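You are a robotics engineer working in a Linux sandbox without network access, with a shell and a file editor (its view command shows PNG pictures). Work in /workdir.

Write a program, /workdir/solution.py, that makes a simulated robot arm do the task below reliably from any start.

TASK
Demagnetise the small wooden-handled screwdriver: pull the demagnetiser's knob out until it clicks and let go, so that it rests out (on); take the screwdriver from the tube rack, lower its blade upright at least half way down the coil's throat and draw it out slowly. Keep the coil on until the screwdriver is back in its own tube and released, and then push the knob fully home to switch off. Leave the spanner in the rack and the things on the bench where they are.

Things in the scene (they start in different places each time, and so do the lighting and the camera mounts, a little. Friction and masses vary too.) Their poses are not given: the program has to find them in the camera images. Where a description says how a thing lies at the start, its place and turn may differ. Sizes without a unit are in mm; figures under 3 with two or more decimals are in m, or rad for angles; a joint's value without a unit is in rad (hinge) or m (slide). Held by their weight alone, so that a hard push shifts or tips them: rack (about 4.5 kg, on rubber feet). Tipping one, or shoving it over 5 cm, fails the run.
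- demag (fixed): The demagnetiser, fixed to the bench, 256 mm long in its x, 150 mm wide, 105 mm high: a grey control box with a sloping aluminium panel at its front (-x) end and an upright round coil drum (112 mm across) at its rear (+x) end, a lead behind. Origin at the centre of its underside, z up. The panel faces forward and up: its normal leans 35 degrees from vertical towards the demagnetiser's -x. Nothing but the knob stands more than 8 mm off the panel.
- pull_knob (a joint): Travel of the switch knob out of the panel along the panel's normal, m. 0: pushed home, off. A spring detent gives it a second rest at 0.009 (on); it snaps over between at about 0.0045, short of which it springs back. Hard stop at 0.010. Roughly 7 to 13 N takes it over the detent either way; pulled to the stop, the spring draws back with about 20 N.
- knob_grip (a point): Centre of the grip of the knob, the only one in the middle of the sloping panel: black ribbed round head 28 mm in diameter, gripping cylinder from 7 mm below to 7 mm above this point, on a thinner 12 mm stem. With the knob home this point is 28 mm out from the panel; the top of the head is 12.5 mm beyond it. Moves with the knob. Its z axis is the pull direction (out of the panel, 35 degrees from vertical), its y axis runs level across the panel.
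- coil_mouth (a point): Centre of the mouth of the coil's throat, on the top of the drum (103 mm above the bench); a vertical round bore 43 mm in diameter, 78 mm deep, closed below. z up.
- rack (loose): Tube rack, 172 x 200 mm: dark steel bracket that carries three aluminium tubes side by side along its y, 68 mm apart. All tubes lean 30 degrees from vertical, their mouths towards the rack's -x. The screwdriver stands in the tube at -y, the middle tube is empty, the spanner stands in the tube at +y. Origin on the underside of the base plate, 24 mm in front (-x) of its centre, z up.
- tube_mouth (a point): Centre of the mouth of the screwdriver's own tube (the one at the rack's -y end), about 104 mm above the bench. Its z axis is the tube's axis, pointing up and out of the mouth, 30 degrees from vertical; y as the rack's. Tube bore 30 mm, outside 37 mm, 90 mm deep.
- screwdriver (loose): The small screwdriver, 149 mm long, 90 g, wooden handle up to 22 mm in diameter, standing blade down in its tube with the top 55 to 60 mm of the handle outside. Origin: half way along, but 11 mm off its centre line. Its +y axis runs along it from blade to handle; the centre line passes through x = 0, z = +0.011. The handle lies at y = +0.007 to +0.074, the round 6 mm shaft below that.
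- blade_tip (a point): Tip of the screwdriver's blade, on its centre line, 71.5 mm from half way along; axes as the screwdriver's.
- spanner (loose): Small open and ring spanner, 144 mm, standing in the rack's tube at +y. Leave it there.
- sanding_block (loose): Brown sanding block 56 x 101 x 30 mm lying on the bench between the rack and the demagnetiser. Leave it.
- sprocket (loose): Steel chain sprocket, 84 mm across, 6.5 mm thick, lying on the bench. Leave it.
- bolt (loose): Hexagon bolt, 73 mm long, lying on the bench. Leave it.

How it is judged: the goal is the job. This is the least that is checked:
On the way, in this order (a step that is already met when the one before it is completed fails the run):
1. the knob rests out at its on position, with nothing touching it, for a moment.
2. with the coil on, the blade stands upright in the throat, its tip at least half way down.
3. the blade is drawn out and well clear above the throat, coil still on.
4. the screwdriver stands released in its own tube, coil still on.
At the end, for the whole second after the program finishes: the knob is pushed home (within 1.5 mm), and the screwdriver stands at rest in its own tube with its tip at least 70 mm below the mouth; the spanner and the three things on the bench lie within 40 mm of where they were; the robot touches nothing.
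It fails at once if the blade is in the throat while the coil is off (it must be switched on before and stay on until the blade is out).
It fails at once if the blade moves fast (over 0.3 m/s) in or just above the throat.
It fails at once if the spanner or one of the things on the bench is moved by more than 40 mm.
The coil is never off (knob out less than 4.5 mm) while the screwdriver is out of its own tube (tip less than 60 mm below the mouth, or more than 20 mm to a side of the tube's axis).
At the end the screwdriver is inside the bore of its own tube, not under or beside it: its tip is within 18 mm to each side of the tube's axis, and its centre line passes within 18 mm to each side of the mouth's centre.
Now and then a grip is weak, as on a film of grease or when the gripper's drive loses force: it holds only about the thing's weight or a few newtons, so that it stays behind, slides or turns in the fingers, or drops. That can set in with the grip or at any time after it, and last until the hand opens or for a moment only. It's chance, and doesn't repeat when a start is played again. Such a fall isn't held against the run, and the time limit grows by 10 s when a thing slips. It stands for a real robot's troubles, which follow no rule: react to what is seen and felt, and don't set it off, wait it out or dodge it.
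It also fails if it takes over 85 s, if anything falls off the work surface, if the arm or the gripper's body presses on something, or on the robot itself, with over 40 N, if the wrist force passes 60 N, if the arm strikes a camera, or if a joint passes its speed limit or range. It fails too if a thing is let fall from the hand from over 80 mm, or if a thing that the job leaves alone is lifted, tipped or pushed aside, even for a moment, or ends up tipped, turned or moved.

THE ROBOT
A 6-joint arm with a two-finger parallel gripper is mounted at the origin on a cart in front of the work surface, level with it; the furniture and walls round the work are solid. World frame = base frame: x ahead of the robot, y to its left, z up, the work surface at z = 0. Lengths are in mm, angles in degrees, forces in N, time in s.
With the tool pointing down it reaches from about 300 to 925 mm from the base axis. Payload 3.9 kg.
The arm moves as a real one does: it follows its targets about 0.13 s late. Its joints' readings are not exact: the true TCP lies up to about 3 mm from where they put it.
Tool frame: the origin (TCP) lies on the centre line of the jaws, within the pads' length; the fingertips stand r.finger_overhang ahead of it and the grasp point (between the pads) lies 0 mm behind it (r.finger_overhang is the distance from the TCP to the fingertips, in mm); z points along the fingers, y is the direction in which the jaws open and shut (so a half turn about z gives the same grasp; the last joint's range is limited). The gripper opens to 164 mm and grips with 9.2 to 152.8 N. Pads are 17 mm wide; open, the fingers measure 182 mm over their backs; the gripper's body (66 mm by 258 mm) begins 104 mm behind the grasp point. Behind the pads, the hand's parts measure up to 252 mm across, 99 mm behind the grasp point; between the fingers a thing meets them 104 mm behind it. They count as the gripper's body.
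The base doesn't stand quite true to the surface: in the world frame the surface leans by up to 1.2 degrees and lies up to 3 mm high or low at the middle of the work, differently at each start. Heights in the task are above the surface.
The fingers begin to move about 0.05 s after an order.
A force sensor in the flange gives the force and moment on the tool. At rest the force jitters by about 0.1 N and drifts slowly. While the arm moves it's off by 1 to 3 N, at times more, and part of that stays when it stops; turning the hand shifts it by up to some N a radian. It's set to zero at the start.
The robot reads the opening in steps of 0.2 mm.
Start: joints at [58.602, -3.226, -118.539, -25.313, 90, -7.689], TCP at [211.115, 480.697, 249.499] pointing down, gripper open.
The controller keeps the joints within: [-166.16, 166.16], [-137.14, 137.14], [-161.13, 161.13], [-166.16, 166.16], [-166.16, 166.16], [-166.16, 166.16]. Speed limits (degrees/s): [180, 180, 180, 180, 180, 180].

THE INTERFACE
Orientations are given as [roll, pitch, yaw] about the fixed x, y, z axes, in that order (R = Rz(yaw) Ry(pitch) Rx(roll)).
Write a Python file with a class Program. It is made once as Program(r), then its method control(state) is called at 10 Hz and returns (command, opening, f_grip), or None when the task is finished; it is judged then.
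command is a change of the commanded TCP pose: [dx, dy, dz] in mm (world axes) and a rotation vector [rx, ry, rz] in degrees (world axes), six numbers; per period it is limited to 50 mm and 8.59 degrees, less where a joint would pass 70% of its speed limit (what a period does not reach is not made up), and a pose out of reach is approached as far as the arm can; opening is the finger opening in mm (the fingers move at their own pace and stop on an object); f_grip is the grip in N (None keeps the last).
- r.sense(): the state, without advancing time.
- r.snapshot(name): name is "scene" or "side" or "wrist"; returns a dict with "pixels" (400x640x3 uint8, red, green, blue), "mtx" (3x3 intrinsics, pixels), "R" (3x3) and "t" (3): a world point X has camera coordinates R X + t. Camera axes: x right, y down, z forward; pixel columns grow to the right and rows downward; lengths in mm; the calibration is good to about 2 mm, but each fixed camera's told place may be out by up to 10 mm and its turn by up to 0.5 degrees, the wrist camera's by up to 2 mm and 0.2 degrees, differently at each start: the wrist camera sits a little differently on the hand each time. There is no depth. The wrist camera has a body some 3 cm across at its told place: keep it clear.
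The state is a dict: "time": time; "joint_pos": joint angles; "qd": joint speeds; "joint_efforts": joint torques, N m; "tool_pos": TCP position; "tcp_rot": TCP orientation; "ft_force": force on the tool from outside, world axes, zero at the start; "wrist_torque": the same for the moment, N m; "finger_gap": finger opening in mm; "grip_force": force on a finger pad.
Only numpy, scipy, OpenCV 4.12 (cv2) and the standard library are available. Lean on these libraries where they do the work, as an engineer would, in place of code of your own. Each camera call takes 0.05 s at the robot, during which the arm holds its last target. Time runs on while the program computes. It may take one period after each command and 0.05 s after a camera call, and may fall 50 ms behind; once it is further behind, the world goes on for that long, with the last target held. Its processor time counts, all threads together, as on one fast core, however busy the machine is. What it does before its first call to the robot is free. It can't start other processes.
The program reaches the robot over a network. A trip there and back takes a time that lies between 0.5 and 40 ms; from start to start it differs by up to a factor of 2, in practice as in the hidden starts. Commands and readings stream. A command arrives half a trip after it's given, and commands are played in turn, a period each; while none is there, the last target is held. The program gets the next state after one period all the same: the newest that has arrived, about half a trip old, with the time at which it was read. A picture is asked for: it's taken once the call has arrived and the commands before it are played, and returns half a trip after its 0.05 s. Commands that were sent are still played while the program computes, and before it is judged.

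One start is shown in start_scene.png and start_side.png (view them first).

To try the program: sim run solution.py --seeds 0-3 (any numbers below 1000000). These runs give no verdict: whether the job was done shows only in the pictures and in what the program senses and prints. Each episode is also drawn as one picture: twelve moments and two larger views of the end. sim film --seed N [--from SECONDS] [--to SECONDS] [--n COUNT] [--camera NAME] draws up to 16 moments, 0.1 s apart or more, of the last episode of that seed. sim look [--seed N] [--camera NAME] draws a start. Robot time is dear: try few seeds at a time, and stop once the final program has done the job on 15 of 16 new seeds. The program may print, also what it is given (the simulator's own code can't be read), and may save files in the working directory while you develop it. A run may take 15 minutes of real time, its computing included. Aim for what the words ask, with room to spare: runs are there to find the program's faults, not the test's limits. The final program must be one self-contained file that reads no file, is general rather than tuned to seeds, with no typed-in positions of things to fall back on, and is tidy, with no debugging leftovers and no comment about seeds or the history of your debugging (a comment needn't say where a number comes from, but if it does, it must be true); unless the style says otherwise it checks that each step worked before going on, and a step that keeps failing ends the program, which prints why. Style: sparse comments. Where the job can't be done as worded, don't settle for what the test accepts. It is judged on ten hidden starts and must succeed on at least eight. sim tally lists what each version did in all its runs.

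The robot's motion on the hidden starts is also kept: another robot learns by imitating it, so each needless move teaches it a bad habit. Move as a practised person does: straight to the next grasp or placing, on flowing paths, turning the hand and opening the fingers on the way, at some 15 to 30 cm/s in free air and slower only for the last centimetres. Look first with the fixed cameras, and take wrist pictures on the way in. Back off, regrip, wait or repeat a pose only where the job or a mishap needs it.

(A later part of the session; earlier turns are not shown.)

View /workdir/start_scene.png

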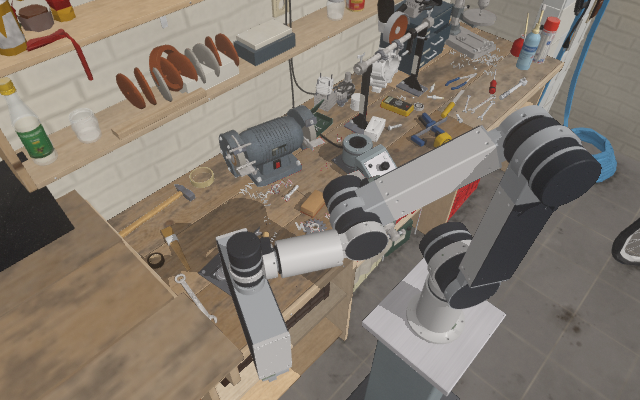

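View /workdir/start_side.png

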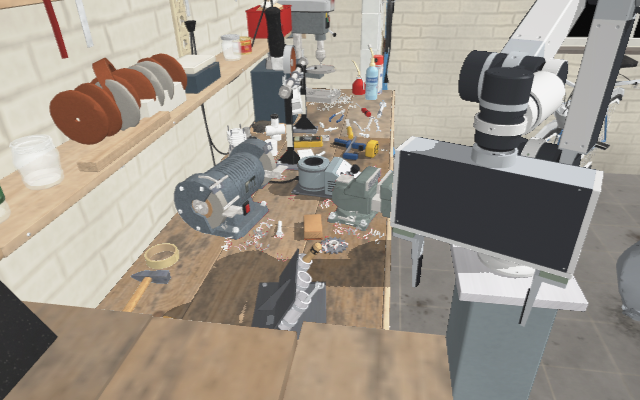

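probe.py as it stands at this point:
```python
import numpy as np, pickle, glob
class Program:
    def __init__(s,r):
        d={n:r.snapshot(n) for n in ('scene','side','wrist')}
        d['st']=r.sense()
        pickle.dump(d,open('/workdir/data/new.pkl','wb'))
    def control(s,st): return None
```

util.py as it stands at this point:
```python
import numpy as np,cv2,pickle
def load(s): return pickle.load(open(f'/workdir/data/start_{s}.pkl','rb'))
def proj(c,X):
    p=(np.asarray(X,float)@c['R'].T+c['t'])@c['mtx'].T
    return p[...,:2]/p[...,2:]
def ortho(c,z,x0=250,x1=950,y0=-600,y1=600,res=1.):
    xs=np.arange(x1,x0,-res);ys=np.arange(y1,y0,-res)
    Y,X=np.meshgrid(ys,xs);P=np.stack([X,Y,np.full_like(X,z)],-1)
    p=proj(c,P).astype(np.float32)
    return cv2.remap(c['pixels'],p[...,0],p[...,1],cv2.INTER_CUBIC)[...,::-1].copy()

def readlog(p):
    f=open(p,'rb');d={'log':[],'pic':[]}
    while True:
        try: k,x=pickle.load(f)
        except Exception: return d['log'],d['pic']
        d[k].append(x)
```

```bash
cd /workdir; cat > t4.py <<'E'
exec(open('tri.py').read().split("a=dict")[0])
S=T[0][4]['side'];C=load(0)['scene'];S0=load(0)['side']
def edge(a,b):
    (o1,d1),(o2,d2)=a,b;k=np.linalg.solve(np.c_[d1[[0,2]],-d2[[0,2]]],(o2-o1)[[0,2]]);return (o1+k[0]*d1)
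print('shelf',edge(ray(S,(230+130/5,40+125/5)),ray(C,(270+215/5,10+135/5))))
print('grinder top',edge(ray(S0,(212,162)),ray(C,(245,128))))
import glob
for f in sorted(glob.glob('data/r?.pkl')):
    log,_=readlog(f);F=np.array([l[1]['ft_force'] for l in log]);d=np.linalg.norm(F[3:]-F[:-3],axis=1);tags=[l[0] for l in log][3:]
    print(f,{t:round(float(max(x for x,u in zip(d[3:],tags[3:]) if u==t)),1) for t in('toknob','totool','carry','dip','return','insert','topush')})
E
python3 t4.py
cat > solution.py <<'E'
"""Demagnetise the screwdriver: coil on, blade through the throat, back in its tube, coil off.

Units are mm, degrees, N and s. A pose is [x, y, z, roll, pitch, yaw]; for the hand the angles
count from pointing straight down.
"""
from collections import Counter, deque, namedtuple
from itertools import product

import cv2
import numpy as np
from scipy.ndimage import map_coordinates, maximum_filter
from scipy.optimize import least_squares
from scipy.spatial.transform import Rotation

cv2.setNumThreads(1)

X, Y, Z = np.eye(3)
DOWN = Rotation.from_euler("x", 180, degrees=True)
PERIOD = 0.1
FAST = 260
TRIES = 4
BUMP = 9
KNOB_GRIP, TOOL_GRIP = 20, 14
TRAVEL_HEIGHT = 235
TIP_HEIGHT = 200
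WRIST_ROWS = 256  # the gripper's body fills the wrist picture below this row
LIGHT, WOOD = 0, 1


def unit(v):
    return v / np.linalg.norm(v, axis=-1, keepdims=True)


def dot(a, b):
    return np.sum(a * b, -1, keepdims=True)


def euler(angles):
    return Rotation.from_euler("xyz", angles, degrees=True)


def place(pose, points):
    return euler(pose[3:]).apply(points) + pose[:3]


def wrap(angle):
    return (angle + 180) % 360 - 180


def azimuth(p):
    return np.degrees(np.arctan2(p[..., 1], p[..., 0]))


# ---- Shapes. The demagnetiser's origin is under its coil, the rack's under its middle mouth.

PANEL = np.array([-133.3, 0, 67])
PANEL_UP, _, PANEL_OUT = euler([0, -35, 0]).as_matrix().T
KNOB = PANEL + 28 * PANEL_OUT

# depth: of the blade's tip when standing; play: of the centre line at the tip and at the mouth
Holder = namedtuple("Holder", "mouth lean depth play")
TUBE = Holder(np.array([0, -68, 104.0]), 30, 87, (13, 6))
COIL = Holder(103 * Z, 0, 75, (19, 18))

# Distance from the blade's tip, and radius there.
HANDLE = np.array([[78.5, 4.5], [81, 7], [85, 8.8], [91, 9.7], [105, 8.8], [122, 10],
                   [135, 10.5], [142, 9.3], [146, 6]])
BAND = 127
GRASP = 119

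# Keep-out boxes: x, y and z ranges.
RACK_BOXES = [(-18, 95, -100, 100, 0, 122), (-50, 0, 45, 95, 0, 165)]
DEMAG_BOXES = [(-125, 60, -66, 66, 0, 105), (-191, -125, -75, 75, 0, 70), (-175, -135, -16, 16, 0, 120)]
FURNITURE = [(300, 440, -215, -95, 0, 165), (380, 505, -240, -110, 0, 130),  # vice
             (690, 1000, -300, 90, 0, 215),  # grinder
             (705, 765, -1000, -475, 0, 350),  # stand
             (250, 1000, 525, 1000, 0, 215),  # raised bench
             (860, 1200, -1000, 1000, 250, 900),  # shelves
             (290, 1000, -1000, 1000, -100, 0)]  # bench
HAND_POINTS = np.array([*product((-33, 33), np.linspace(-129, 129, 9), (-100, -165, -230)),
                        *product((66, 96), (18,), (-208, -238)),
                        *product((-45, 45), (-45, 45), (-250, -340))])
FINGER_POINTS = np.array([*product((-9, 9), (-28, 28), (10, -15, -40)),
                          *product((-14, 14), (-40, 40), (-65, -90))])


# An edge is a row: point, tangent, direction in which the channel rises, channel.
def ring(centre, normal, radius, sign, count, channel=LIGHT):
    a = np.linspace(0, 2 * np.pi, count, endpoint=False)[:, None]
    out = np.cos(a) * np.cross(Y, normal) + np.sin(a) * Y
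    return np.c_[centre + radius * out, np.cross(normal, out), sign * out, np.full(count, channel)]


def line(a, b, rising, count, channel=LIGHT):
    step = np.subtract(b, a)
    points = a + np.linspace(0.08, 0.92, count)[:, None] * step
    return np.c_[points, np.tile(np.r_[unit(step), rising, channel], (count, 1))]


def panel_point(up, across):
    return PANEL + up * PANEL_UP + across * Y


DEMAG_EDGES = np.vstack([
    ring(COIL.mouth, Z, 33.7, 1, 32),
    ring(COIL.mouth, Z, 55.5, 1, 20, WOOD)[np.r_[0:6, 15:20]],
    ring(panel_point(27.3, 38.1) + 2 * PANEL_OUT, PANEL_OUT, 6.7, 1, 6),
    *[line(panel_point(48.4 * s, -56.2), panel_point(48.4 * s, 56.2), -s * PANEL_UP, 9) for s in (-1, 1)],
    *[line(panel_point(-48.4, 56.2 * s), panel_point(48.4, 56.2 * s), -s * Y, 10) for s in (-1, 1)],
    *[line([-191, 74.5 * s, 10], [64, 74.5 * s, 10], s * Y, 8, WOOD) for s in (-1, 1)],
    line([-191, -74.5, 10], [-191, 74.5, 10], -X, 6, WOOD)])
RACK_EDGES = np.vstack([
    *[ring(TUBE.mouth + y * Y, euler([0, -TUBE.lean, 0]).apply(Z), radius, sign, 12)
      for y in (0, 68, 136) for radius, sign in ((14.2, 1), (19, -1))],
    *[line([x, -100, 4], [x, 100, 4], np.sign(x) * X, 14, WOOD) for x in (-48.8, 123)],
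    *[line([-48.8, 100 * s, 4], [123, 100 * s, 4], s * Y, 10, WOOD) for s in (-1, 1)]])
# The screwdriver lying along x, with the grasp over the origin.
LYING_EDGES = np.vstack([
    *[line([-GRASP, 3 * s, 9], [76 - GRASP, 3 * s, 9], sign * s * Y, 5, channel)
      for s in (-1, 1) for sign, channel in ((-1, LIGHT), (1, WOOD))],
    *[line([BAND - GRASP + 5 * s, -9, 18], [BAND - GRASP + 5 * s, 9, 18], s * X, 4, channel)
      for s in (-1, 1) for channel in (LIGHT, WOOD)]])


# ---- Vision

class View:
    def __init__(self, shot, rows=400):
        self.mtx, self.R, self.t, self.rows = shot["mtx"], shot["R"], shot["t"], rows
        rgb = shot["pixels"].astype(np.float32)
        light = np.log(rgb.mean(2) + 40)
        wood = 2.5 * (rgb[..., 0] - rgb[..., 2]) / (rgb.sum(2) + 60)
        self.maps = [cv2.GaussianBlur(m, (0, 0), 0.6) for m in (light, wood)]

    @property
    def eye(self):
        return -self.R.T @ self.t

    def project(self, points):
        p = (points @ self.R.T + self.t) @ self.mtx.T
        return p[..., :2] / np.maximum(p[..., 2:], 1.0)

    def inside(self, uv, margin=0):
        return np.all((uv > margin) & (uv < np.array([639, self.rows - 1]) - margin), -1)

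    def sample(self, points):
        uv = self.project(points).astype(np.float32)
        light, wood = (cv2.remap(m, uv, None, cv2.INTER_LINEAR, borderMode=cv2.BORDER_REPLICATE)
                       for m in self.maps)
        return light, wood, self.inside(uv)


def match(view, edges, xs, ys, yaws, cell):
    """Share of the edges that show their contrast, for each yaw and place on the bench."""
    pad = int(215 / cell)
    planes = {}

    def window(i, j, z, channel):
        if (z, channel) not in planes:
            corner = view.R @ [xs[0] - pad * cell, ys[0] - pad * cell, z] + view.t
            planes[z, channel] = cv2.warpPerspective(
                view.maps[channel][:view.rows], view.mtx @ np.c_[cell * view.R[:, [1, 0]], corner],
                (len(ys) + 2 * pad, len(xs) + 2 * pad),
                flags=cv2.INTER_LINEAR | cv2.WARP_INVERSE_MAP, borderMode=cv2.BORDER_REPLICATE)
        return planes[z, channel][pad + i:pad + i + len(xs), pad + j:pad + j + len(ys)]

    across = np.where(edges[:, 9:] == WOOD, 5, 3) * edges[:, 6:9]
    scores = np.zeros((len(yaws), len(xs), len(ys)), np.float32)
    for score, yaw in zip(scores, yaws):
        sides = [euler([0, 0, yaw]).apply(edges[:, :3] + s * across) for s in (1, -1)]
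        high, low = ((np.round(p / cell) * [1, 1, cell]).astype(int).tolist() for p in sides)
        for a, b, channel in zip(high, low, edges[:, 9].astype(int)):
            score += np.clip(window(*a, channel) - window(*b, channel), -0.15, 0.15)
    return scores / (0.15 * len(edges))


def search(views, edges, centre, span, slack=1, away_from=None, count=1, turn=4):
    """Best poses within span (x, y, yaw) of centre; the views may disagree by slack cells."""
    cell = 3
    xs, ys, yaws = (np.arange(c - s, c + s + 0.1, d) for c, s, d in zip(centre, span, (cell, cell, turn)))
    maps = [match(view, edges, xs, ys, yaws, cell) for view in views]
    total = sum(4 * maximum_filter(m, (1, slack, slack)) + m if slack > 1 else m for m in maps)
    if away_from is not None:
        total[:, np.hypot(xs[:, None] - away_from[0], ys - away_from[1]) < 200] = -1
    found = []
    for _ in range(count):
        k, i, j = np.unravel_index(total.argmax(), total.shape)
        found.append(np.array([xs[i], ys[j], 0, 0, 0, yaws[k]]))
        total[:, max(i - 4, 0):i + 5, max(j - 4, 0):j + 5] = -1
    return found


def find_edges(view, edges, pose, reach):
    points = place(pose, edges[:, :3])
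    uv = view.project(points)
    along, rising = (view.project(points + euler(pose[3:]).apply(edges[:, k:k + 3])) - uv for k in (3, 6))
    normal = unit(along)[:, ::-1] * [1, -1]
    normal *= np.sign(dot(normal, rising))
    steps = np.arange(-reach - 1, reach + 1.01, 0.5)
    u, v = np.moveaxis(uv[:, None] + steps[:, None] * normal[:, None], -1, 0)
    light, wood = (map_coordinates(m, [v, u], order=1, mode="nearest") for m in view.maps)
    profile = np.where(edges[:, 9:] == WOOD, wood, light)
    slope = profile[:, 2:] - profile[:, :-2]
    k = slope[:, 1:-1].argmax(1) + 1
    before, peak, after = (slope[np.arange(len(k)), k + i] for i in (-1, 0, 1))
    offset = steps[k + 1] + 0.25 * (after - before) / np.maximum(2 * peak - before - after, 1e-6)
    good = (peak > 0.02) & (peak >= np.maximum(before, after)) & view.inside(uv, reach)
    return edges[good, :3], (uv + offset[:, None] * normal)[good], normal[good]


def refine(view, edges, pose):
    """The pose that lays the edges on the picture, and the share of them that then fit."""
    for reach in (6, 3, 2):
        points, found, normal = find_edges(view, edges, pose, reach)
        if len(points) < 20:
            return pose, 0

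        def misfit(p):
            return np.r_[dot(view.project(place(p, points)) - found, normal).ravel(), p[2:5] / [20, 2, 2]]

        fit = least_squares(misfit, pose, loss="cauchy", f_scale=reach / 4, max_nfev=8)
        pose = fit.x
    return pose, np.sum(np.abs(fit.fun[:-3]) < 1) / len(edges)


def knob_travel(view, demag):
    outline = np.vstack([ring(KNOB + 7.3 * PANEL_OUT, PANEL_OUT, 14, 1, 24)[8:17],
                         ring(KNOB - 7 * PANEL_OUT, PANEL_OUT, 14, 1, 24)[np.r_[0:5, 20:24]]])
    travels = np.arange(-3, 13, 0.5)
    shifts = travels[:, None, None] * euler(demag[3:]).apply(PANEL_OUT)
    (outer, _, seen), (inner, _, _) = (view.sample(place(demag, outline[:, :3] + s * outline[:, 6:9]) + shifts)
                                       for s in (1.2, -1.2))
    return travels[np.argmax(np.mean(np.minimum(outer - inner, 0.5) * seen, 1))]


def tool_score(view, tips, axes, blade=False):
    """How well each guess (tip, axis towards the handle) looks like the screwdriver."""
    sight = unit(view.eye - tips - 90 * axes)
    side = unit(np.cross(axes, sight))
    basis = np.stack([axes, side, np.cross(side, axes), np.cross(sight, side)], 1)
    cos = np.abs(dot(axes, sight))
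    sin = np.sqrt(1 - cos ** 2) + 1e-6

    def at(station, across=0, up=0, onward=0):
        offsets = np.stack(np.broadcast_arrays(station, across, up, onward + 0 * sin), -1)
        return view.sample(tips[:, None] + offsets @ basis)

    def vote(contrast, seen, full):
        return np.mean(np.tanh(contrast / full) * seen, 1)

    score = 0
    for sign, weight in ((-1, 2), (1, 1)):
        k = np.argmax(sign * HANDLE[:, 0] * sin + HANDLE[:, 1] * cos, 1)[:, None]
        (_, inner, _), (_, outer, seen) = (
            at(HANDLE[k, 0], np.array([-1.5, 1.5]), 0, sign * (HANDLE[k, 1] * cos + d)) for d in (-1.5, 1.5))
        score += weight * vote(inner - outer, seen, 0.4)

    across = np.array([-7, -4, 0, 4, 7])
    (dark, _, seen), (below, _, _), (above, _, _) = (
        at(BAND, across, np.sqrt(10.2 ** 2 - across ** 2), s * (5 * sin + 2)) for s in (0, -1, 1))
    score += 2.5 * vote(np.minimum(below, above) - dark, seen, 0.5)

    stations, sides = np.tile([88, 96, 112, 138], 2), np.repeat([-1, 1], 4)
    (_, inner, _), (_, outer, seen) = (at(stations, sides * (np.interp(stations, *HANDLE.T) + d)) for d in (-2, 2))
    score += vote(inner - outer, seen, 0.4) + 0.5 * vote(inner - 0.3, seen, 0.2)

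    if blade:
        (light, wood, seen), left, right = (at(np.linspace(5, 70, 8), a) for a in (0, -6, 6))
        shine = np.maximum(light - np.maximum(left[0], right[0]), 0)
        grey = np.maximum(np.minimum(left[1], right[1]) - wood, 0)
        score += 2 * vote(shine + grey, seen * (wood < 0.3), 0.2)
    return score


def best_fit(score, low, high, count=1200):
    rng = np.random.default_rng(0)
    trials = rng.uniform(low, high, (count, len(low)))
    for spread in (0.07, 0.04, 0.02, 0.01):
        best = trials[np.argsort(-score(trials))[:20]]
        moves = rng.normal(0, spread, (400, len(low))) * np.subtract(high, low)
        trials = np.vstack([best, np.clip(np.tile(best, (20, 1)) + moves, low, high)])
    values = score(trials)
    return trials[values.argmax()], values.max()


def find_standing(view, mouth, frame, holder):
    def guesses(p):
        tips = mouth + frame.apply(np.c_[p[:, :2], p[:, 4] - holder.depth])
        return tips, unit(mouth + frame.apply(np.c_[p[:, 2:4], np.zeros(len(p))]) - tips)

    bounds = np.r_[np.repeat(holder.play, 2), 2]
    p, score = best_fit(lambda p: tool_score(view, *guesses(p)), -bounds, bounds, 200 * holder.play[1])
    return [v[0] for v in guesses(p[None])], score


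def find_lying(views, rough, floor):
    def guesses(p):
        axes = euler(np.c_[np.zeros(len(p)), p[:, 3:]]).apply(X)
        return p[:, :3] - GRASP * axes, axes

    def score(p):
        raised = np.tanh(np.abs(p[:, 2] - floor - 10.5) / 8) + np.tanh(np.abs(p[:, 3] + 2) / 8)
        return np.mean([tool_score(v, *guesses(p), blade=True) for v in views], 0) - 0.3 * raised

    centre, span = np.r_[rough[:2], floor + 24, -5, rough[5]], np.array([9, 9, 16, 15, 7])
    p, value = best_fit(score, centre - span, centre + span)
    return [v[0] for v in guesses(p[None])], value


# ---- Hand and arm
# A hold says how the screwdriver sits in the hand: its angle to the fingers about the jaws' axis,
# how far the tip reaches beyond the TCP, and the centre line's offsets along and across the pads.

def held(hold):
    angle, reach, shift, y = np.split(hold, 4, -1)
    sin, cos = np.sin(np.radians(angle)), np.cos(np.radians(angle))
    axis = -sin * X - cos * Z
    return shift * (cos * X - sin * Z) + y * Y - reach * axis, axis


def hand_turn(pose):
    return euler(pose[..., 3:]) * DOWN


def backed(pose, distance):
    return np.r_[pose[:3] - distance * hand_turn(pose).apply(Z), pose[3:]]


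def raised(pose, height):
    return np.r_[pose[:2], max(pose[2], height), pose[3:]]


def hand_for(tip, axis, spin, hold):
    """The hand's pose that puts the held screwdriver at tip and along axis."""
    jaws = euler([0, 0, spin]).apply(-Y)
    jaws = unit(jaws - dot(jaws, axis) * axis)
    turn = Rotation.from_matrix(np.c_[np.cross(axis, jaws), jaws, -axis]) * euler([0, -hold[0], 0])
    position = tip - turn.apply(held(hold)[0])
    roll, pitch, yaw = (turn * DOWN.inv()).as_euler("xyz", degrees=True)
    return np.r_[position, roll, pitch, azimuth(position) + wrap(yaw - azimuth(position))]


def joint_strain(pose):
    """Degrees by which the pose takes the joints past what is comfortable."""
    turn = hand_turn(pose)
    wrist = pose[:3] - 294.3 * turn.apply(Z)
    radius = max(np.hypot(*wrist[:2]), 100)
    base = euler([0, 0, azimuth(wrist) - np.degrees(np.arcsin(70.2 / radius))])
    x, _, z = (base.inv() * turn).as_matrix().T
    pitch, q5 = np.arctan2(-z[2], z[0]), np.arcsin(z[1])
    link = np.array([np.sin(pitch), 0, np.cos(pitch)])
    out, up = np.sqrt(radius ** 2 - 70.2 ** 2) - 222.7 * link[0], wrist[2] - 273.5 - 222.7 * link[2]
    q3 = np.arccos(np.clip((out ** 2 + up ** 2 - 423 ** 2 - 355.6 ** 2) / (2 * 423 * 355.6), -1, 1))
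    q2 = np.arctan2(out, up) - np.arctan2(355.6 * np.sin(q3), 423 + 355.6 * np.cos(q3))
    q6 = np.arctan2(x @ np.cross(z, link), x @ link)
    joints = np.degrees(np.abs([q3, np.pi - q3, pitch - q2 - q3, q5, q6]))
    return np.maximum(joints - [156, 160, 120, 60, 160], 0).sum() + max(-100 - up, 0)


def intrusion(points, boxes, margin):
    boxes = np.array(boxes)
    depth = np.minimum(points[:, None] - boxes[:, 0::2], boxes[:, 1::2] - points[:, None]).min(2)
    return max(depth.max() + margin, 0)


def route(points, speeds, blends):
    """Weights on the waypoints for each period of a timed path with rounded corners."""
    scale = np.array([1, 1, 1, 3.5, 3.5, 3.5])
    corners = np.eye(len(points))
    lengths = np.linalg.norm(np.diff(points * scale, axis=0), axis=1) + 1e-6
    room = 0.5 * lengths
    room[[0, -1]] = 0.8 * lengths[[0, -1]]
    cuts = np.r_[0, np.minimum(blends, np.minimum(room[:-1], room[1:])), 0]
    u = np.linspace(0, 1, 30, endpoint=False)[:, None]
    weights, limits = [], []
    for i, (a, b) in enumerate(zip(corners, corners[1:])):
        start, end = a + (b - a) * cuts[i] / lengths[i], b + (a - b) * cuts[i + 1] / lengths[i]
        weights.append(start + u * (end - start))
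        limits.append(np.full(len(u), speeds[i]))
        if cuts[i + 1] > 0:
            onward = b + (corners[i + 2] - b) * cuts[i + 1] / lengths[i + 1]
            weights.append((1 - u) ** 2 * end + 2 * u * (1 - u) * b + u ** 2 * onward)
            limits.append(np.linspace(speeds[i], speeds[i + 1], len(u)))
    weights, v = np.vstack(weights + [corners[-1]]), np.concatenate(limits + [[0.0]])
    keep = np.r_[True, np.linalg.norm(np.diff(weights @ points * scale, axis=0), axis=1) > 1e-6]
    if keep.sum() < 3:
        return corners[-1:]
    weights, v = weights[keep], v[keep]
    steps = np.diff(weights @ points * scale, axis=0)
    ds = np.linalg.norm(steps, axis=1)
    bend = 2 * np.linalg.norm(np.diff(unit(steps), axis=0), axis=1) / (ds[1:] + ds[:-1])
    v = np.r_[0, np.minimum(v[1:-1], np.sqrt(900 / (bend + 1e-9))), 0]
    for i in range(len(ds)):
        v[i + 1] = min(v[i + 1], np.sqrt(v[i] ** 2 + 2 * 600 * ds[i]))
    for i in reversed(range(len(ds))):
        v[i] = min(v[i], np.sqrt(v[i + 1] ** 2 + 2 * 500 * ds[i]))
    times = np.r_[0, np.cumsum(2 * ds / (v[1:] + v[:-1]))]
    ticks = np.linspace(0, times[-1], int(np.ceil(times[-1] / PERIOD)) + 1)[1:]
    return np.array([np.interp(ticks, times, w) for w in weights.T]).T


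# ---- The job

class Setback(Exception):
    """A step did not work; the job carries on from what is now known."""


class Bump(Setback):
    pass


class GiveUp(Exception):
    pass


class Program:
    def __init__(self, r):
        self.r = r
        self.state = r.sense()
        turn = euler(self.state["tcp_rot"])
        self.pose = np.r_[self.state["tool_pos"], (turn * DOWN.inv()).as_euler("xyz", degrees=True)]
        self.trail = deque([self.pose], 12)
        self.forces = deque(maxlen=4)
        self.opening, self.grip = self.state["finger_gap"], KNOB_GRIP
        shot = r.snapshot("wrist")
        self.mount = shot["R"] @ turn.as_matrix(), shot["R"] @ self.pose[:3] + shot["t"]

        self.things = {}
        self.sure = set()
        self.coil_on = self.dipped = self.finished = False
        self.place = "tube"  # of the screwdriver: tube, coil, bench, hand or None when lost
        self.source = None  # what the held screwdriver has still to be drawn out of
        self.tool = self.hold = self.lost_at = None
        self.bench_views = []
        self.shifts = 0
        self.extra_push = 0
        self.check = None  # (distance, look) that is due on the way out of the last step
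        self.steps = self.job()

    def control(self, state):
        self.state = state
        self.forces.append(state["ft_force"])
        try:
            next(self.steps)
        except StopIteration:
            return None
        except GiveUp as reason:
            print(f"Giving up: {reason}")
            return None
        before = self.trail[-1]
        self.trail.append(self.pose)
        spin = (hand_turn(self.pose) * hand_turn(before).inv()).as_rotvec(degrees=True)
        return np.r_[self.pose[:3] - before[:3], spin], self.opening, self.grip

    def job(self):
        self.survey([])
        setbacks = Counter()
        while not self.finished:
            try:
                yield from self.next_step()
            except Setback as setback:
                print(f"{self.state['time']:.1f} s: {setback}")
                setbacks[str(setback)] += 1
                yield from self.back_off() if isinstance(setback, Bump) else self.brake()
                if setbacks[str(setback)] >= TRIES:
                    raise GiveUp(f"{setback}, {TRIES} times")
        print("Done: the screwdriver is demagnetised and in its tube, and the coil is off.")

    def next_step(self):
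        if self.dipped and self.place == "tube":
            return self.switch_off()
        if not self.coil_on:
            return self.switch_on()
        if self.place is None:
            return self.look_around()
        if self.place != "hand":
            return self.pick()
        if self.source != "coil" and self.shifts < 2 and (self.dipped or self.hold[0] > 35):
            return self.put_back()
        return self.dip()

    # -- Moving

    def wait(self, periods):
        for _ in range(periods):
            yield

    def brake(self):
        step = self.trail[-1] - self.trail[-2]
        for share in (0.6, 0.25, 0):
            self.pose = self.pose + share * step
            yield

    def back_off(self):
        """Retrace the last centimetres."""
        path = list(self.trail)[-4::-1]
        for pose in path:
            self.pose = pose
            yield
            if np.linalg.norm(pose[:3] - path[0][:3]) > 20:
                break
        yield from self.wait(2)

    def glide(self, plan, looks=(), until=None, bump=BUMP):
        """Follow plan(), a list of (pose, speed, blend) that may shift as the looks improve it.

        Each look is (distance to go, function of the wrist view).
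        """
        poses, speeds, blends = zip(*plan())
        points = np.vstack([self.pose, poses])
        weights = route(points, speeds, blends[:-1])
        gone = np.cumsum(np.linalg.norm(np.diff(np.vstack([self.pose, weights @ points])[:, :3], axis=0), axis=1))
        due = sorted([(gone[-1] - left, look) for left, look in looks], key=lambda item: item[0])
        if self.check:
            due.insert(0, self.check)
        taken = None
        for k, w in enumerate(weights):
            self.watch(bump)
            if until and until():
                return
            if taken:
                self.examine(*taken)
            taken = None
            if due and k and gone[k - 1] >= due[0][0]:
                taken = due.pop(0)[1], self.r.snapshot("wrist")
            points[1:] += (np.array([p for p, _, _ in plan()]) - points[1:]) * max(0.4, 1 / (len(weights) - k))
            self.pose = w @ points
            yield
        if taken:
            self.examine(*taken)

    def examine(self, look, shot):
        if self.check and look is self.check[1]:
            self.check = None
        look(View(shot, WRIST_ROWS))

    def watch(self, bump):
        if self.place == "hand" and self.state["finger_gap"] < 14:
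            self.place, self.check, self.lost_at = None, None, self.tip_now()
            raise Setback("the screwdriver slipped out of the fingers")
        if np.linalg.norm(self.forces[-1] - self.forces[0]) > bump:
            raise Bump("the hand ran into something")

    def way_in(self, goal, straight=25):
        """Plan for the empty hand: out along the fingers, over the clutter, in along the fingers."""
        start = self.pose
        near = np.linalg.norm(start[:3] - backed(goal(), 60)[:3]) < 75 and np.abs(start - goal())[3:].max() < 15

        def above(pose):
            return backed(pose, min(max(TRAVEL_HEIGHT - pose[2], 0) / -hand_turn(pose).apply(Z)[2], 170))

        def plan():
            end = goal()
            out, over = ((raised(above(p), TRAVEL_HEIGHT), FAST, 80) for p in (start, end))
            legs = [] if near else [over] if start[2] > TRAVEL_HEIGHT - 10 else [out, over]
            return legs + [(backed(end, straight), 190, 8), (end, 70, 0)]
        return plan

    def close(self, force):
        self.opening, self.grip = 8, force
        yield from self.wait(3)
        for _ in range(8):
            gap = self.state["finger_gap"]
            if self.state["grip_force"] > 0.7 * force:
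                break
            yield
            if abs(gap - self.state["finger_gap"]) < 0.5:
                break

    def release(self, opening):
        self.opening = opening
        yield from self.wait(2)

    def strain(self, pose, fingers=False):
        def overlap(points, margin, furniture):
            points = hand_turn(pose).apply(points) + pose[:3]
            parts = [(euler(p[3:]).inv().apply(points - p[:3]), boxes)
                     for p, boxes in ((self.things["rack"], RACK_BOXES), (self.things["demag"], DEMAG_BOXES))]
            return sum(intrusion(*part, margin) for part in parts + [(points, furniture)])

        return (joint_strain(pose) + overlap(HAND_POINTS, 10, FURNITURE)
                + (overlap(FINGER_POINTS, 2, FURNITURE[:-1]) if fingers else 0))

    # -- Seeing

    def survey(self, extra_views):
        views = [View(self.r.snapshot(name)) for name in ("side", "scene")] + extra_views
        bench = (510, -60, 0), (165, 460, 28)
        if "demag" not in self.sure:
            self.things["demag"], = search(views, DEMAG_EDGES, *bench, slack=7)
        if "rack" not in self.sure:
            self.things["rack"], = search(views, RACK_EDGES, *bench, slack=7, away_from=self.things["demag"])

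    def locate(self, name, view):
        edges = {"demag": DEMAG_EDGES, "rack": RACK_EDGES}[name]
        pose = self.things[name]
        fit = 0
        if name in self.sure:
            found, fit = refine(view, edges, pose)
        if fit < 0.5:
            found, fit = refine(view, edges, search([view], edges, pose[[0, 1, 5]], (48, 96, 12))[0])
        if fit >= 0.5:
            self.things[name] = found
            self.sure.add(name)
        elif name not in self.sure:
            self.survey([view])
            raise Setback(f"the {name} is not where the fixed cameras put it")

    def holder(self, name):
        """Its shape, the centre of its mouth and the mouth's frame."""
        shape, pose = (TUBE, self.things["rack"]) if name == "tube" else (COIL, self.things["demag"])
        return shape, place(pose, shape.mouth), euler(pose[3:]) * euler([0, -shape.lean, 0])

    def bench_height(self, point):
        rack, demag = self.things["rack"], self.things["demag"]
        ends = sorted([rack, demag], key=lambda pose: pose[1])
        return np.interp(point[1], [p[1] for p in ends], [p[2] for p in ends])

    def see_standing(self, name, view):
        shape, mouth, frame = self.holder(name)
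        tool, score = find_standing(view, mouth, frame, shape)
        if score > 2.3:
            self.place, self.tool = name, tool
        return score > 2.3

    def see_lying(self, view, rough):
        tool, score = max((find_lying(self.bench_views + [view], pose, self.bench_height(pose)) for pose in rough),
                          key=lambda result: result[1])
        if score > 3:
            self.place, self.tool = "bench", tool
            self.bench_views = [view]
        return score > 3

    def see_tool(self, view):
        if self.place == "bench":
            tip, axis = self.tool
            seen = self.see_lying(view, [np.r_[tip + GRASP * axis, 0, 0, azimuth(axis)]])
        else:
            self.locate("rack" if self.place == "tube" else "demag", view)
            seen = self.see_standing(self.place, view)
        if not seen:
            was, self.place, self.lost_at = self.place, None, self.tool[0]
            raise Setback(f"the screwdriver is not to be seen at the {was}")

    def see_hold(self, view):
        """Measure the hold anew, and return how far the tip has moved in the hand."""
        view.R, view.t = self.mount
        old = self.hold

        def score(holds):
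            slide, shift = (holds - old)[:, 1:3].T
            return tool_score(view, *held(holds)) - 0.3 * np.tanh((slide / 7) ** 2) - 0.7 * np.tanh((shift / 5) ** 2)

        low = [max(old[0] - 60, -40), old[1] - 12, old[2] - 6, -3.5]
        high = [old[0] + 30, 148, old[2] + 6, 3.5]
        hold, value = best_fit(score, low, high, 2500)
        if value > 1.5:
            self.hold = hold
        return np.linalg.norm(held(self.hold)[0] - held(old)[0])

    def tip_now(self):
        return self.state["tool_pos"] + euler(self.state["tcp_rot"]).apply(held(self.hold)[0])

    def depth_in(self, name):
        _, mouth, frame = self.holder(name)
        return (mouth - self.tip_now()) @ frame.apply(Z)

    # -- The switch

    def at_knob(self, out):
        demag = self.things["demag"]
        return np.r_[place(demag, KNOB + out * PANEL_OUT), 0, -12, demag[5]]

    def switch_on(self):
        def see_demag(view):
            self.locate("demag", view)

        def see_knob_out(view):
            see_demag(view)
            if knob_travel(view, self.things["demag"]) < 6:
                self.coil_on = False
                raise Setback("the knob did not stay out")

        self.opening = 50
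        yield from self.glide(self.way_in(lambda: self.at_knob(0)), [(190, see_demag), (80, see_demag)])
        yield from self.wait(1)
        yield from self.close(KNOB_GRIP)
        if 24 < self.state["finger_gap"] < 32:
            yield from self.glide(lambda: [(self.at_knob(9), 25, 0)], bump=45)
            yield from self.wait(1)
        yield from self.release(46)
        yield from self.wait(1)
        self.forces.clear()
        self.forces.append(self.state["ft_force"])
        self.coil_on, self.check = True, (35, see_knob_out)

    def switch_off(self):
        def pressing(travel):
            return backed(self.at_knob(12.5 + travel), self.r.finger_overhang)

        def see_knob(view):
            self.opening = 0
            self.locate("demag", view)

        def see_knob_home(view):
            self.locate("demag", view)
            if knob_travel(view, self.things["demag"]) > 3:
                self.extra_push += 1.5
                raise Setback("the knob did not go home")

        def travel():
            return (self.state["tool_pos"] - pressing(0)[:3]) @ out

        yield from self.glide(self.way_in(lambda: pressing(14), 15), [(220, see_knob), (75, see_knob)])
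        out = euler(self.things["demag"][3:]).apply(PANEL_OUT)
        free = np.mean(self.forces, 0)
        yield from self.glide(lambda: [(pressing(2 - self.extra_push), 14, 0)], bump=25,
                              until=lambda: travel() < 13 and (self.forces[-1] - free) @ out > 2.5)
        # The finger feels the knob about a millimetre into its 9 mm of travel.
        home = np.clip(travel() - 7.3, -1, 3.5) - self.extra_push
        yield from self.glide(lambda: [(pressing(home), 14, 0)], bump=45,
                              until=lambda: (self.forces[-1] - free) @ out > 16)
        yield from self.wait(1)
        yield from self.glide(lambda: [(backed(pressing(home), 60), 170, 0)], bump=45)
        see_knob_home(View(self.r.snapshot("wrist"), WRIST_ROWS))
        self.finished = True

    # -- The screwdriver

    def choose_grasp(self):
        tip, axis = self.tool
        if self.place == "bench":
            grasp = tip + GRASP * axis
            shift = min(grasp[2] - self.bench_height(grasp) - 17, -5)
            options = [(azimuth(-axis) + skew, np.array([angle, GRASP, shift, 0]), abs(angle - 55) + 2 * abs(skew))
                       for angle in range(45, 91, 5) for skew in (0, -15, 15)]
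        else:
            ahead = self.things["rack"][5] if self.place == "tube" else 0.6 * azimuth(tip)
            options = [(ahead + skew, np.array([angle, GRASP, 0, 0]), abs(angle - 8) + abs(skew))
                       for angle in range(-10, 35, 3) for skew in (0, -30, 30)]

        def strain(option):
            return self.strain(hand_for(tip, axis, *option[:2]), self.place == "bench")

        best = min(options, key=lambda option: option[2] + 10 * strain(option))
        if strain(best) > 8:
            raise GiveUp("the screwdriver lies where the hand cannot get at it")
        return best[:2]

    def pick(self):
        if self.tool is None:
            _, mouth, frame = self.holder("tube")
            self.tool = mouth + frame.apply([8, 0, -TUBE.depth]), (frame * euler([0, -6, 0])).apply(Z)
        spin, hold = self.choose_grasp()
        source = self.place

        def look(view):
            nonlocal spin, hold
            self.see_tool(view)
            if source != "bench":
                spin, hold = self.choose_grasp()

        def grasp():
            return hand_for(*self.tool, spin, hold)

        self.opening = 44
        if source == "bench":
            self.opening = 38
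            yield from self.glide(self.way_in(lambda: backed(grasp(), 10), 45), [(130, look), (60, look)])
            free = self.forces[-1]
            yield from self.glide(lambda: [(grasp(), 9, 0)], bump=45,
                                  until=lambda: np.linalg.norm(self.forces[-1] - free) > 5)
            if np.linalg.norm(self.forces[-1] - free) > 5:
                self.pose = backed(self.trail[-3], 1.5)
        else:
            yield from self.glide(self.way_in(grasp), [(200, look), (85, look)])
        yield from self.wait(1)
        yield from self.close(TOOL_GRIP)
        self.place, self.source, self.hold, self.shifts = "hand", source, hold, 0
        self.check = (15 if source == "coil" else 95), self.see_hold

    def way_out(self):
        """Plan that takes the held screwdriver clear of where it is, without turning it."""
        start, source = self.pose, self.source
        tip = start[:3] + hand_turn(start).apply(held(self.hold)[0])

        def tip_at(point):
            return start + np.r_[point - tip, 0, 0, 0]

        if source == "tube":
            _, mouth, frame = self.holder("tube")
            clear = mouth + frame.apply([0, 0, 30])
            return [(tip_at(clear), 170, 20), (tip_at(np.r_[clear[:2], TIP_HEIGHT]), FAST, 50)]
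        if source == "drawn":
            _, mouth, _ = self.holder("coil")
            return [(tip_at(mouth + 25 * Z), 40, 5), (tip_at(mouth + 130 * Z), 180, 40)]
        return [(tip_at(np.r_[tip[:2], TIP_HEIGHT + 15]), 200, 50)] if tip[2] < TIP_HEIGHT - 20 else []

    def way_over(self, name):
        """The way out, and whether the tip has still to be brought over the holder."""
        _, mouth, _ = self.holder(name)
        near = self.source is None and np.linalg.norm((self.tip_now() - mouth)[:2]) < 70
        return ([], False) if near else (self.way_out(), True)

    def last_look(self, name):
        def look(view):
            self.locate("rack" if name == "tube" else "demag", view)
            if self.see_hold(view) > 8:
                self.shifts += 1
                raise Setback("the screwdriver moved in the fingers")
        return look

    def enter(self, name, plan, looks, enough):
        """Carry the screwdriver into a holder; a touch from depth `enough` on is the bottom."""
        def left_behind():
            if self.source and np.linalg.norm(self.pose[:3] - start[:3]) > 125:
                self.dipped |= self.source == "drawn"
                self.source = None

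        start = self.pose
        try:
            yield from self.glide(plan, looks, until=left_behind)
        except Bump:
            if self.source or self.depth_in(name) < enough:
                raise
            self.pose = self.trail[-4]
            yield from self.wait(4)
        self.source = None

    def dip(self):
        regrip = self.shifts >= 2 or self.hold[0] < -10
        _, mouth, _ = self.holder("coil")
        spin = self.pose[5] if self.source == "coil" else 0.6 * azimuth(mouth)

        def upright(height):
            _, mouth, frame = self.holder("coil")
            return hand_for(mouth + height * Z, frame.apply(Z), spin, self.hold)

        if self.source == "coil":
            self.check = None
            yield from self.enter("coil", lambda: [(upright(-60), 40, 0)], [], 45)
        else:
            out, far = self.way_over("coil")

            def plan():
                over = [(upright(TIP_HEIGHT - COIL.mouth[2]), FAST, 55)] if far else []
                return out + over + [(upright(20), 170, 10), (upright(-60), 90, 0)]

            yield from self.enter("coil", plan, [(145, self.last_look("coil"))], 45)
            if regrip or self.shifts >= 2:
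                yield from self.stand_in_coil(spin)
                return
        yield from self.wait(2)
        self.source = "drawn"

    def stand_in_coil(self, spin):
        """Lean the screwdriver on the throat's near rim and let go, to take a fresh grip."""
        _, mouth, _ = self.holder("coil")
        ahead = euler([0, 0, spin]).apply(X)
        self.tool = mouth + 10 * ahead - 71 * Z, unit(71 * Z - 20 * ahead)
        yield from self.enter("coil", lambda: [(hand_for(*self.tool, spin, self.hold), 60, 0)], [], 45)
        yield from self.wait(1)
        self.place = "coil"
        yield from self.release(44)
        start = self.pose
        yield from self.glide(lambda: [(backed(start, 70), 170, 0)])

    def put_back(self):
        def poses(spin, slack):
            _, mouth, frame = self.holder("tube")
            axis = (frame * euler([0, slack, 0])).apply(Z)
            tips = [mouth + frame.apply([0, 0, out]) for out in (45, 10)] + [mouth - (TUBE.depth - 3) * axis]
            return [hand_for(tip, axis, spin, self.hold) for tip in tips]

        def strain(option):
            return max(map(self.strain, poses(*option)))

        yaw = self.things["rack"][5]
        option = min(product(yaw + np.array([0, -30, 30, -60, 60, -90, 90]), (0, 5)),
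                     key=lambda o: abs(o[0] - yaw) + 2 * o[1] + 10 * strain(o))
        if strain(option) > 5 and self.source != "drawn":
            self.shifts = 2
            raise Setback("the screwdriver cannot reach its tube as it is held")
        out, far = self.way_over("tube")

        def plan():
            lined_up, entry, seated = poses(*option)
            over = raised(lined_up, lined_up[2] + TIP_HEIGHT - 143)
            return out + [(over, FAST, 50)] * far + [(lined_up, 190, 15), (entry, 120, 5), (seated, 90, 0)]

        yield from self.enter("tube", plan, [(160, self.last_look("tube"))], 70)
        yield from self.wait(1)
        self.place = "tube"
        self.tool = self.tip_now(), self.holder("tube")[2].apply(Z)
        yield from self.release(44)
        self.check = 55, self.see_tool

    def look_around(self):
        """Find the screwdriver after it has left the fingers: first from here, then from above."""
        self.opening = 44
        yield from self.wait(3)
        x, y = np.clip(self.lost_at[0] - 30, 400, 560), np.clip(self.lost_at[1], -450, 300)
        posts = [None, (x, y), (400, y), (560, y)] + [(440, v) for v in sorted((-380, -70, 240), key=lambda v: abs(v - y))]
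        for post in posts:
            if post:
                start, end = self.pose, np.r_[post, 270, 0, -8, 0]
                rise = [(raised(backed(start, 50), TRAVEL_HEIGHT), FAST, 50)] * (start[2] < TRAVEL_HEIGHT - 10)
                yield from self.glide(lambda: rise + [(end, FAST, 0)])
                yield from self.wait(1)
            view = View(self.r.snapshot("wrist"), WRIST_ROWS)
            if any(self.see_standing(name, view) for name in ("tube", "coil")):
                return
            self.bench_views = []
            rough = search([view], LYING_EDGES, (530, view.eye[1], 0), (240, 270, 177), count=6, turn=6)
            if self.see_lying(view, rough):
                return
        raise GiveUp("the screwdriver is nowhere to be seen")
E
cat > dev_head.py <<'E'
import pickle as _p, os as _os, json as _j
_cfg=_j.load(open('/workdir/cfg.json'))
_F=open('/workdir/data/new.pkl','wb')
def _w(k,x): _p.dump((k,x),_F);_F.flush()
class _R:
    def __init__(s,r): s.r=r;s.finger_overhang=r.finger_overhang;s.p=None
    def sense(s): return s.r.sense()
    def snapshot(s,n):
        c=s.r.snapshot(n)
        if s.p: _w('pic',(n,s.p.tag,c,s.p.state,s.p.pose.copy()))
        return c
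_Base=Program
_sh=_Base.see_hold;_loc=_Base.locate
np.set_printoptions(precision=1,suppress=True)
for _n in ('refine','knob_travel','find_standing','find_lying'):
    def _mk(f,n):
        def g(*a,**k):
            o=f(*a,**k)
            if _cfg.get('v'): print('   ',n,o)
            else: _w('txt',(n,o))
            return o
        return g
    globals()[_n]=_mk(globals()[_n],_n)
class Program(_Base):
    def __init__(s,r):
        s.tag='start';R=_R(r);_Base.__init__(s,R);R.p=s;s.t0=None;s.fired=False
    def next_step(s):
        g=_Base.next_step(s);s.tag=g.__name__;s.t0=s.state['time']
        if _cfg.get('v'): print('%.1f'%s.t0,s.tag,s.place,s.source)
        return g
    def see_hold(s,v):
        o=_sh(s,v)
        if _cfg.get('v') or o>6: print('    hold',s.tag,s.hold,'moved %.1f'%o)
        return o
    def control(s,st):
        o=_Base.control(s,st);_w('log',(s.tag,st,s.pose.copy(),s.opening))
        f=_cfg.get('force')
        if o and f:
            if not s.fired and s.tag==f[0] and st['time']-s.t0>=f[1]: s.fired=st['time'];print('FORCED',f,st['time'])
            if s.fired and st['time']-s.fired<f[2]: o=(o[0],f[3],o[2])
        return o
E
cat > go.sh <<'E'
#!/bin/bash
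# go.sh 'json' seeds...
cd /workdir; echo "$1" > cfg.json; shift; cat solution.py dev_head.py > dev.py
for s in "$@"; do sim run dev.py --seeds $s | grep -v '^1 run'; mv data/new.pkl data/d$s.pkl; done
E
chmod +x go.sh; sed -i "s/d={'log':\[\],'pic':\[\]}/d={'log':[],'pic':[],'txt':[]}/" util.py; ./go.sh '{"v":1}' 0 3
```

```text
shelf [ 998.2 -971.6  270.3]
grinder top [ 885.6 -130.3  172.5]
data/r0.pkl {'toknob': 3.6, 'totool': 8.7, 'carry': 4.4, 'dip': 2.1, 'return': 4.9, 'insert': 1.7, 'topush': 3.8}
data/r1.pkl {'toknob': 3.3, 'totool': 11.0, 'carry': 4.6, 'dip': 1.6, 'return': 3.1, 'insert': 37.7, 'topush': 4.9}
data/r2.pkl {'toknob': 3.2, 'totool': 7.7, 'carry': 4.2, 'dip': 1.4, 'return': 3.7, 'insert': 1.8, 'topush': 3.5}
data/r3.pkl {'toknob': 4.4, 'totool': 5.8, 'carry': 7.2, 'dip': 2.0, 'return': 3.8, 'insert': 1.3, 'topush': 4.8}
data/r4.pkl {'toknob': 4.0, 'totool': 10.4, 'carry': 4.6, 'dip': 1.8, 'return': 4.3, 'insert': 2.1, 'topush': 4.1}
data/r5.pkl {'toknob': 4.1, 'totool': 5.6, 'carry': 4.6, 'dip': 2.0, 'return': 4.0, 'insert': 1.8, 'topush': 4.0}
data/r8.pkl {'toknob': 2.7, 'totool': 8.4, 'carry': 5.9, 'dip': 1.7, 'return': 3.2, 'insert': 2.0, 'topush': 3.3}
seed 0: ran (34.56 s, 0.22 s of it while the program computed)
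  peaks (forces smoothed over 0.04 s; joint_speed as a share of its limit): {'wrist_N': 23.3, 'joint_speed': 0.29}
  printed:
    0.1 switch_on tube None
        refine (array([598.1, 195.9,   7.8,   1. ,   0.9, -14.2]), np.float64(0.8899082568807339))
        refine (array([599.2, 196.8,   8.1,   1.1,   0.7, -14.1]), np.float64(0.8990825688073395))
    4.8 pick tube None
        refine (array([599.5, 196.5,   8.8,   1.2,   0.4, -14.1]), np.float64(0.7798165137614679))
        knob_travel 9.5
        refine (array([ 537. , -339.6,    1.7,    0.6,   -0.4,    6.3]), np.float64(0.8583333333333333))
        find_standing ([array([ 592.3, -401.3,   30.9]), array([-0.6, -0.1,  0.8])], np.float32(3.7187984))
        refine (array([ 537.1, -339.5,    2.2,    0.7,   -0.3,    6.4]), np.float64(0.8416666666666667))
        find_standing ([array([ 589.4, -402.4,   32.8]), array([-0.5, -0.1,  0.8])], np.float32(4.2081237))
    9.5 dip hand tube
        hold dip [  8.6 118.4  -0.1  -0.3] moved 1.3
        refine (array([594.6, 198. ,   1.2,   0.9,   2.3, -14.6]), np.float64(0.6697247706422018))
        hold dip [  9.2 117.4   0.    0.4] moved 1.9
    14.9 dip hand drawn
        refine (array([594.7, 197.9,   1.5,   1.1,   2.1, -14.6]), np.float64(0.6697247706422018))
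        hold dip [  8.8 117.2   0.1   0.4] moved 0.8
    19.8 put_back hand drawn
        refine (array([ 537.7, -339.4,    2. ,    0.6,   -0.4,    6.3]), np.float64(0.9))
        hold put_back [  8.2 116.8   0.8  -0.5] moved 1.2
    27.1 switch_off tube None
        refine (array([ 536.9, -339.6,    2.5,    0.8,   -0.3,    6.4]), np.float64(0.8166666666666667))
        find_standing ([array([ 587.7, -401.1,   32.7]), array([-0.5, -0.1,  0.8])], np.float32(4.480728))
        refine (array([599.9, 196.5,   9.2,   0.8,   0.8, -14.2]), np.float64(0.8073394495412844))
        refine (array([599.1, 196.8,   8.2,   1. ,   0.7, -14.2]), np.float64(0.9174311926605505))
        refine (array([599. , 196.6,   8.5,   1.1,   0.7, -14.2]), np.float64(0.8990825688073395))
        knob_travel -0.5
    Done: the screwdriver is demagnetised and in its tube, and the coil is off.
seed 0 drawn, picture: /workdir/pics/film_35_0.png
seed 3: ran (30.49 s, 0.23 s of it while the program computed)
  peaks (forces smoothed over 0.04 s; joint_speed as a share of its limit): {'wrist_N': 10.88, 'joint_speed': 0.51}
  printed:
    0.1 switch_on tube None
        refine (array([ 569.1, -346.7,   -0.1,    0.3,   -0.7,    2. ]), np.float64(0.9174311926605505))
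        refine (array([ 569.4, -346.2,    0. ,    0.4,   -0.8,    2.1]), np.float64(0.8990825688073395))
    6.6 pick tube None
        refine (array([ 569.3, -346.5,    1.1,    0.4,   -1. ,    2. ]), np.float64(0.7706422018348624))
        knob_travel 9.5
        refine (array([396.6, 249.9,  -0.6,   0.7,  -1.4, -10.1]), np.float64(0.8416666666666667))
        find_standing ([array([438.3, 173.5,  33.1]), array([-0.6,  0.1,  0.8])], np.float32(3.8003821))
        refine (array([395.3, 250.2,  -2. ,   0.7,  -1.4, -10.1]), np.float64(0.7166666666666667))
        find_standing ([array([437.6, 174.6,  32. ]), array([-0.6,  0.1,  0.8])], np.float32(3.8392138))
    11.0 dip hand tube
        hold dip [ 35.  118.6   0.5  -0.1] moved 6.8
        refine (array([ 567.2, -345.2,   -3.3,    0.2,   -0.1,    2.2]), np.float64(0.7339449541284404))
        hold dip [ 35.3 118.3   1.    0.1] moved 1.0
    16.4 put_back hand drawn
        refine (array([395.6, 249.6,  -2.3,   0.7,  -1.4, -10.1]), np.float64(0.775))
        hold put_back [ 34.4 118.    1.    0.1] moved 1.7
    23.6 switch_off tube None
        refine (array([395.5, 249.7,  -2. ,   0.4,  -1.6, -10.1]), np.float64(0.5666666666666667))
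        find_standing ([array([431. , 169.2,  29. ]), array([-0.6,  0.1,  0.8])], np.float32(3.9404402))
        refine (array([ 568.9, -346. ,    0.1,    0.4,   -0.8,    2.1]), np.float64(0.8623853211009175))
        refine (array([ 569.4, -346.5,   -0.2,    0.3,   -0.6,    2. ]), np.float64(0.8899082568807339))
        refine (array([ 569.4, -346.5,    0.8,    0.3,   -1. ,    2. ]), np.float64(0.8807339449541285))
        knob_travel 0.0
    Done: the screwdriver is demagnetised and in its tube, and the coil is off.
seed 3 drawn, picture: /workdir/pics/film_36_3.png
```

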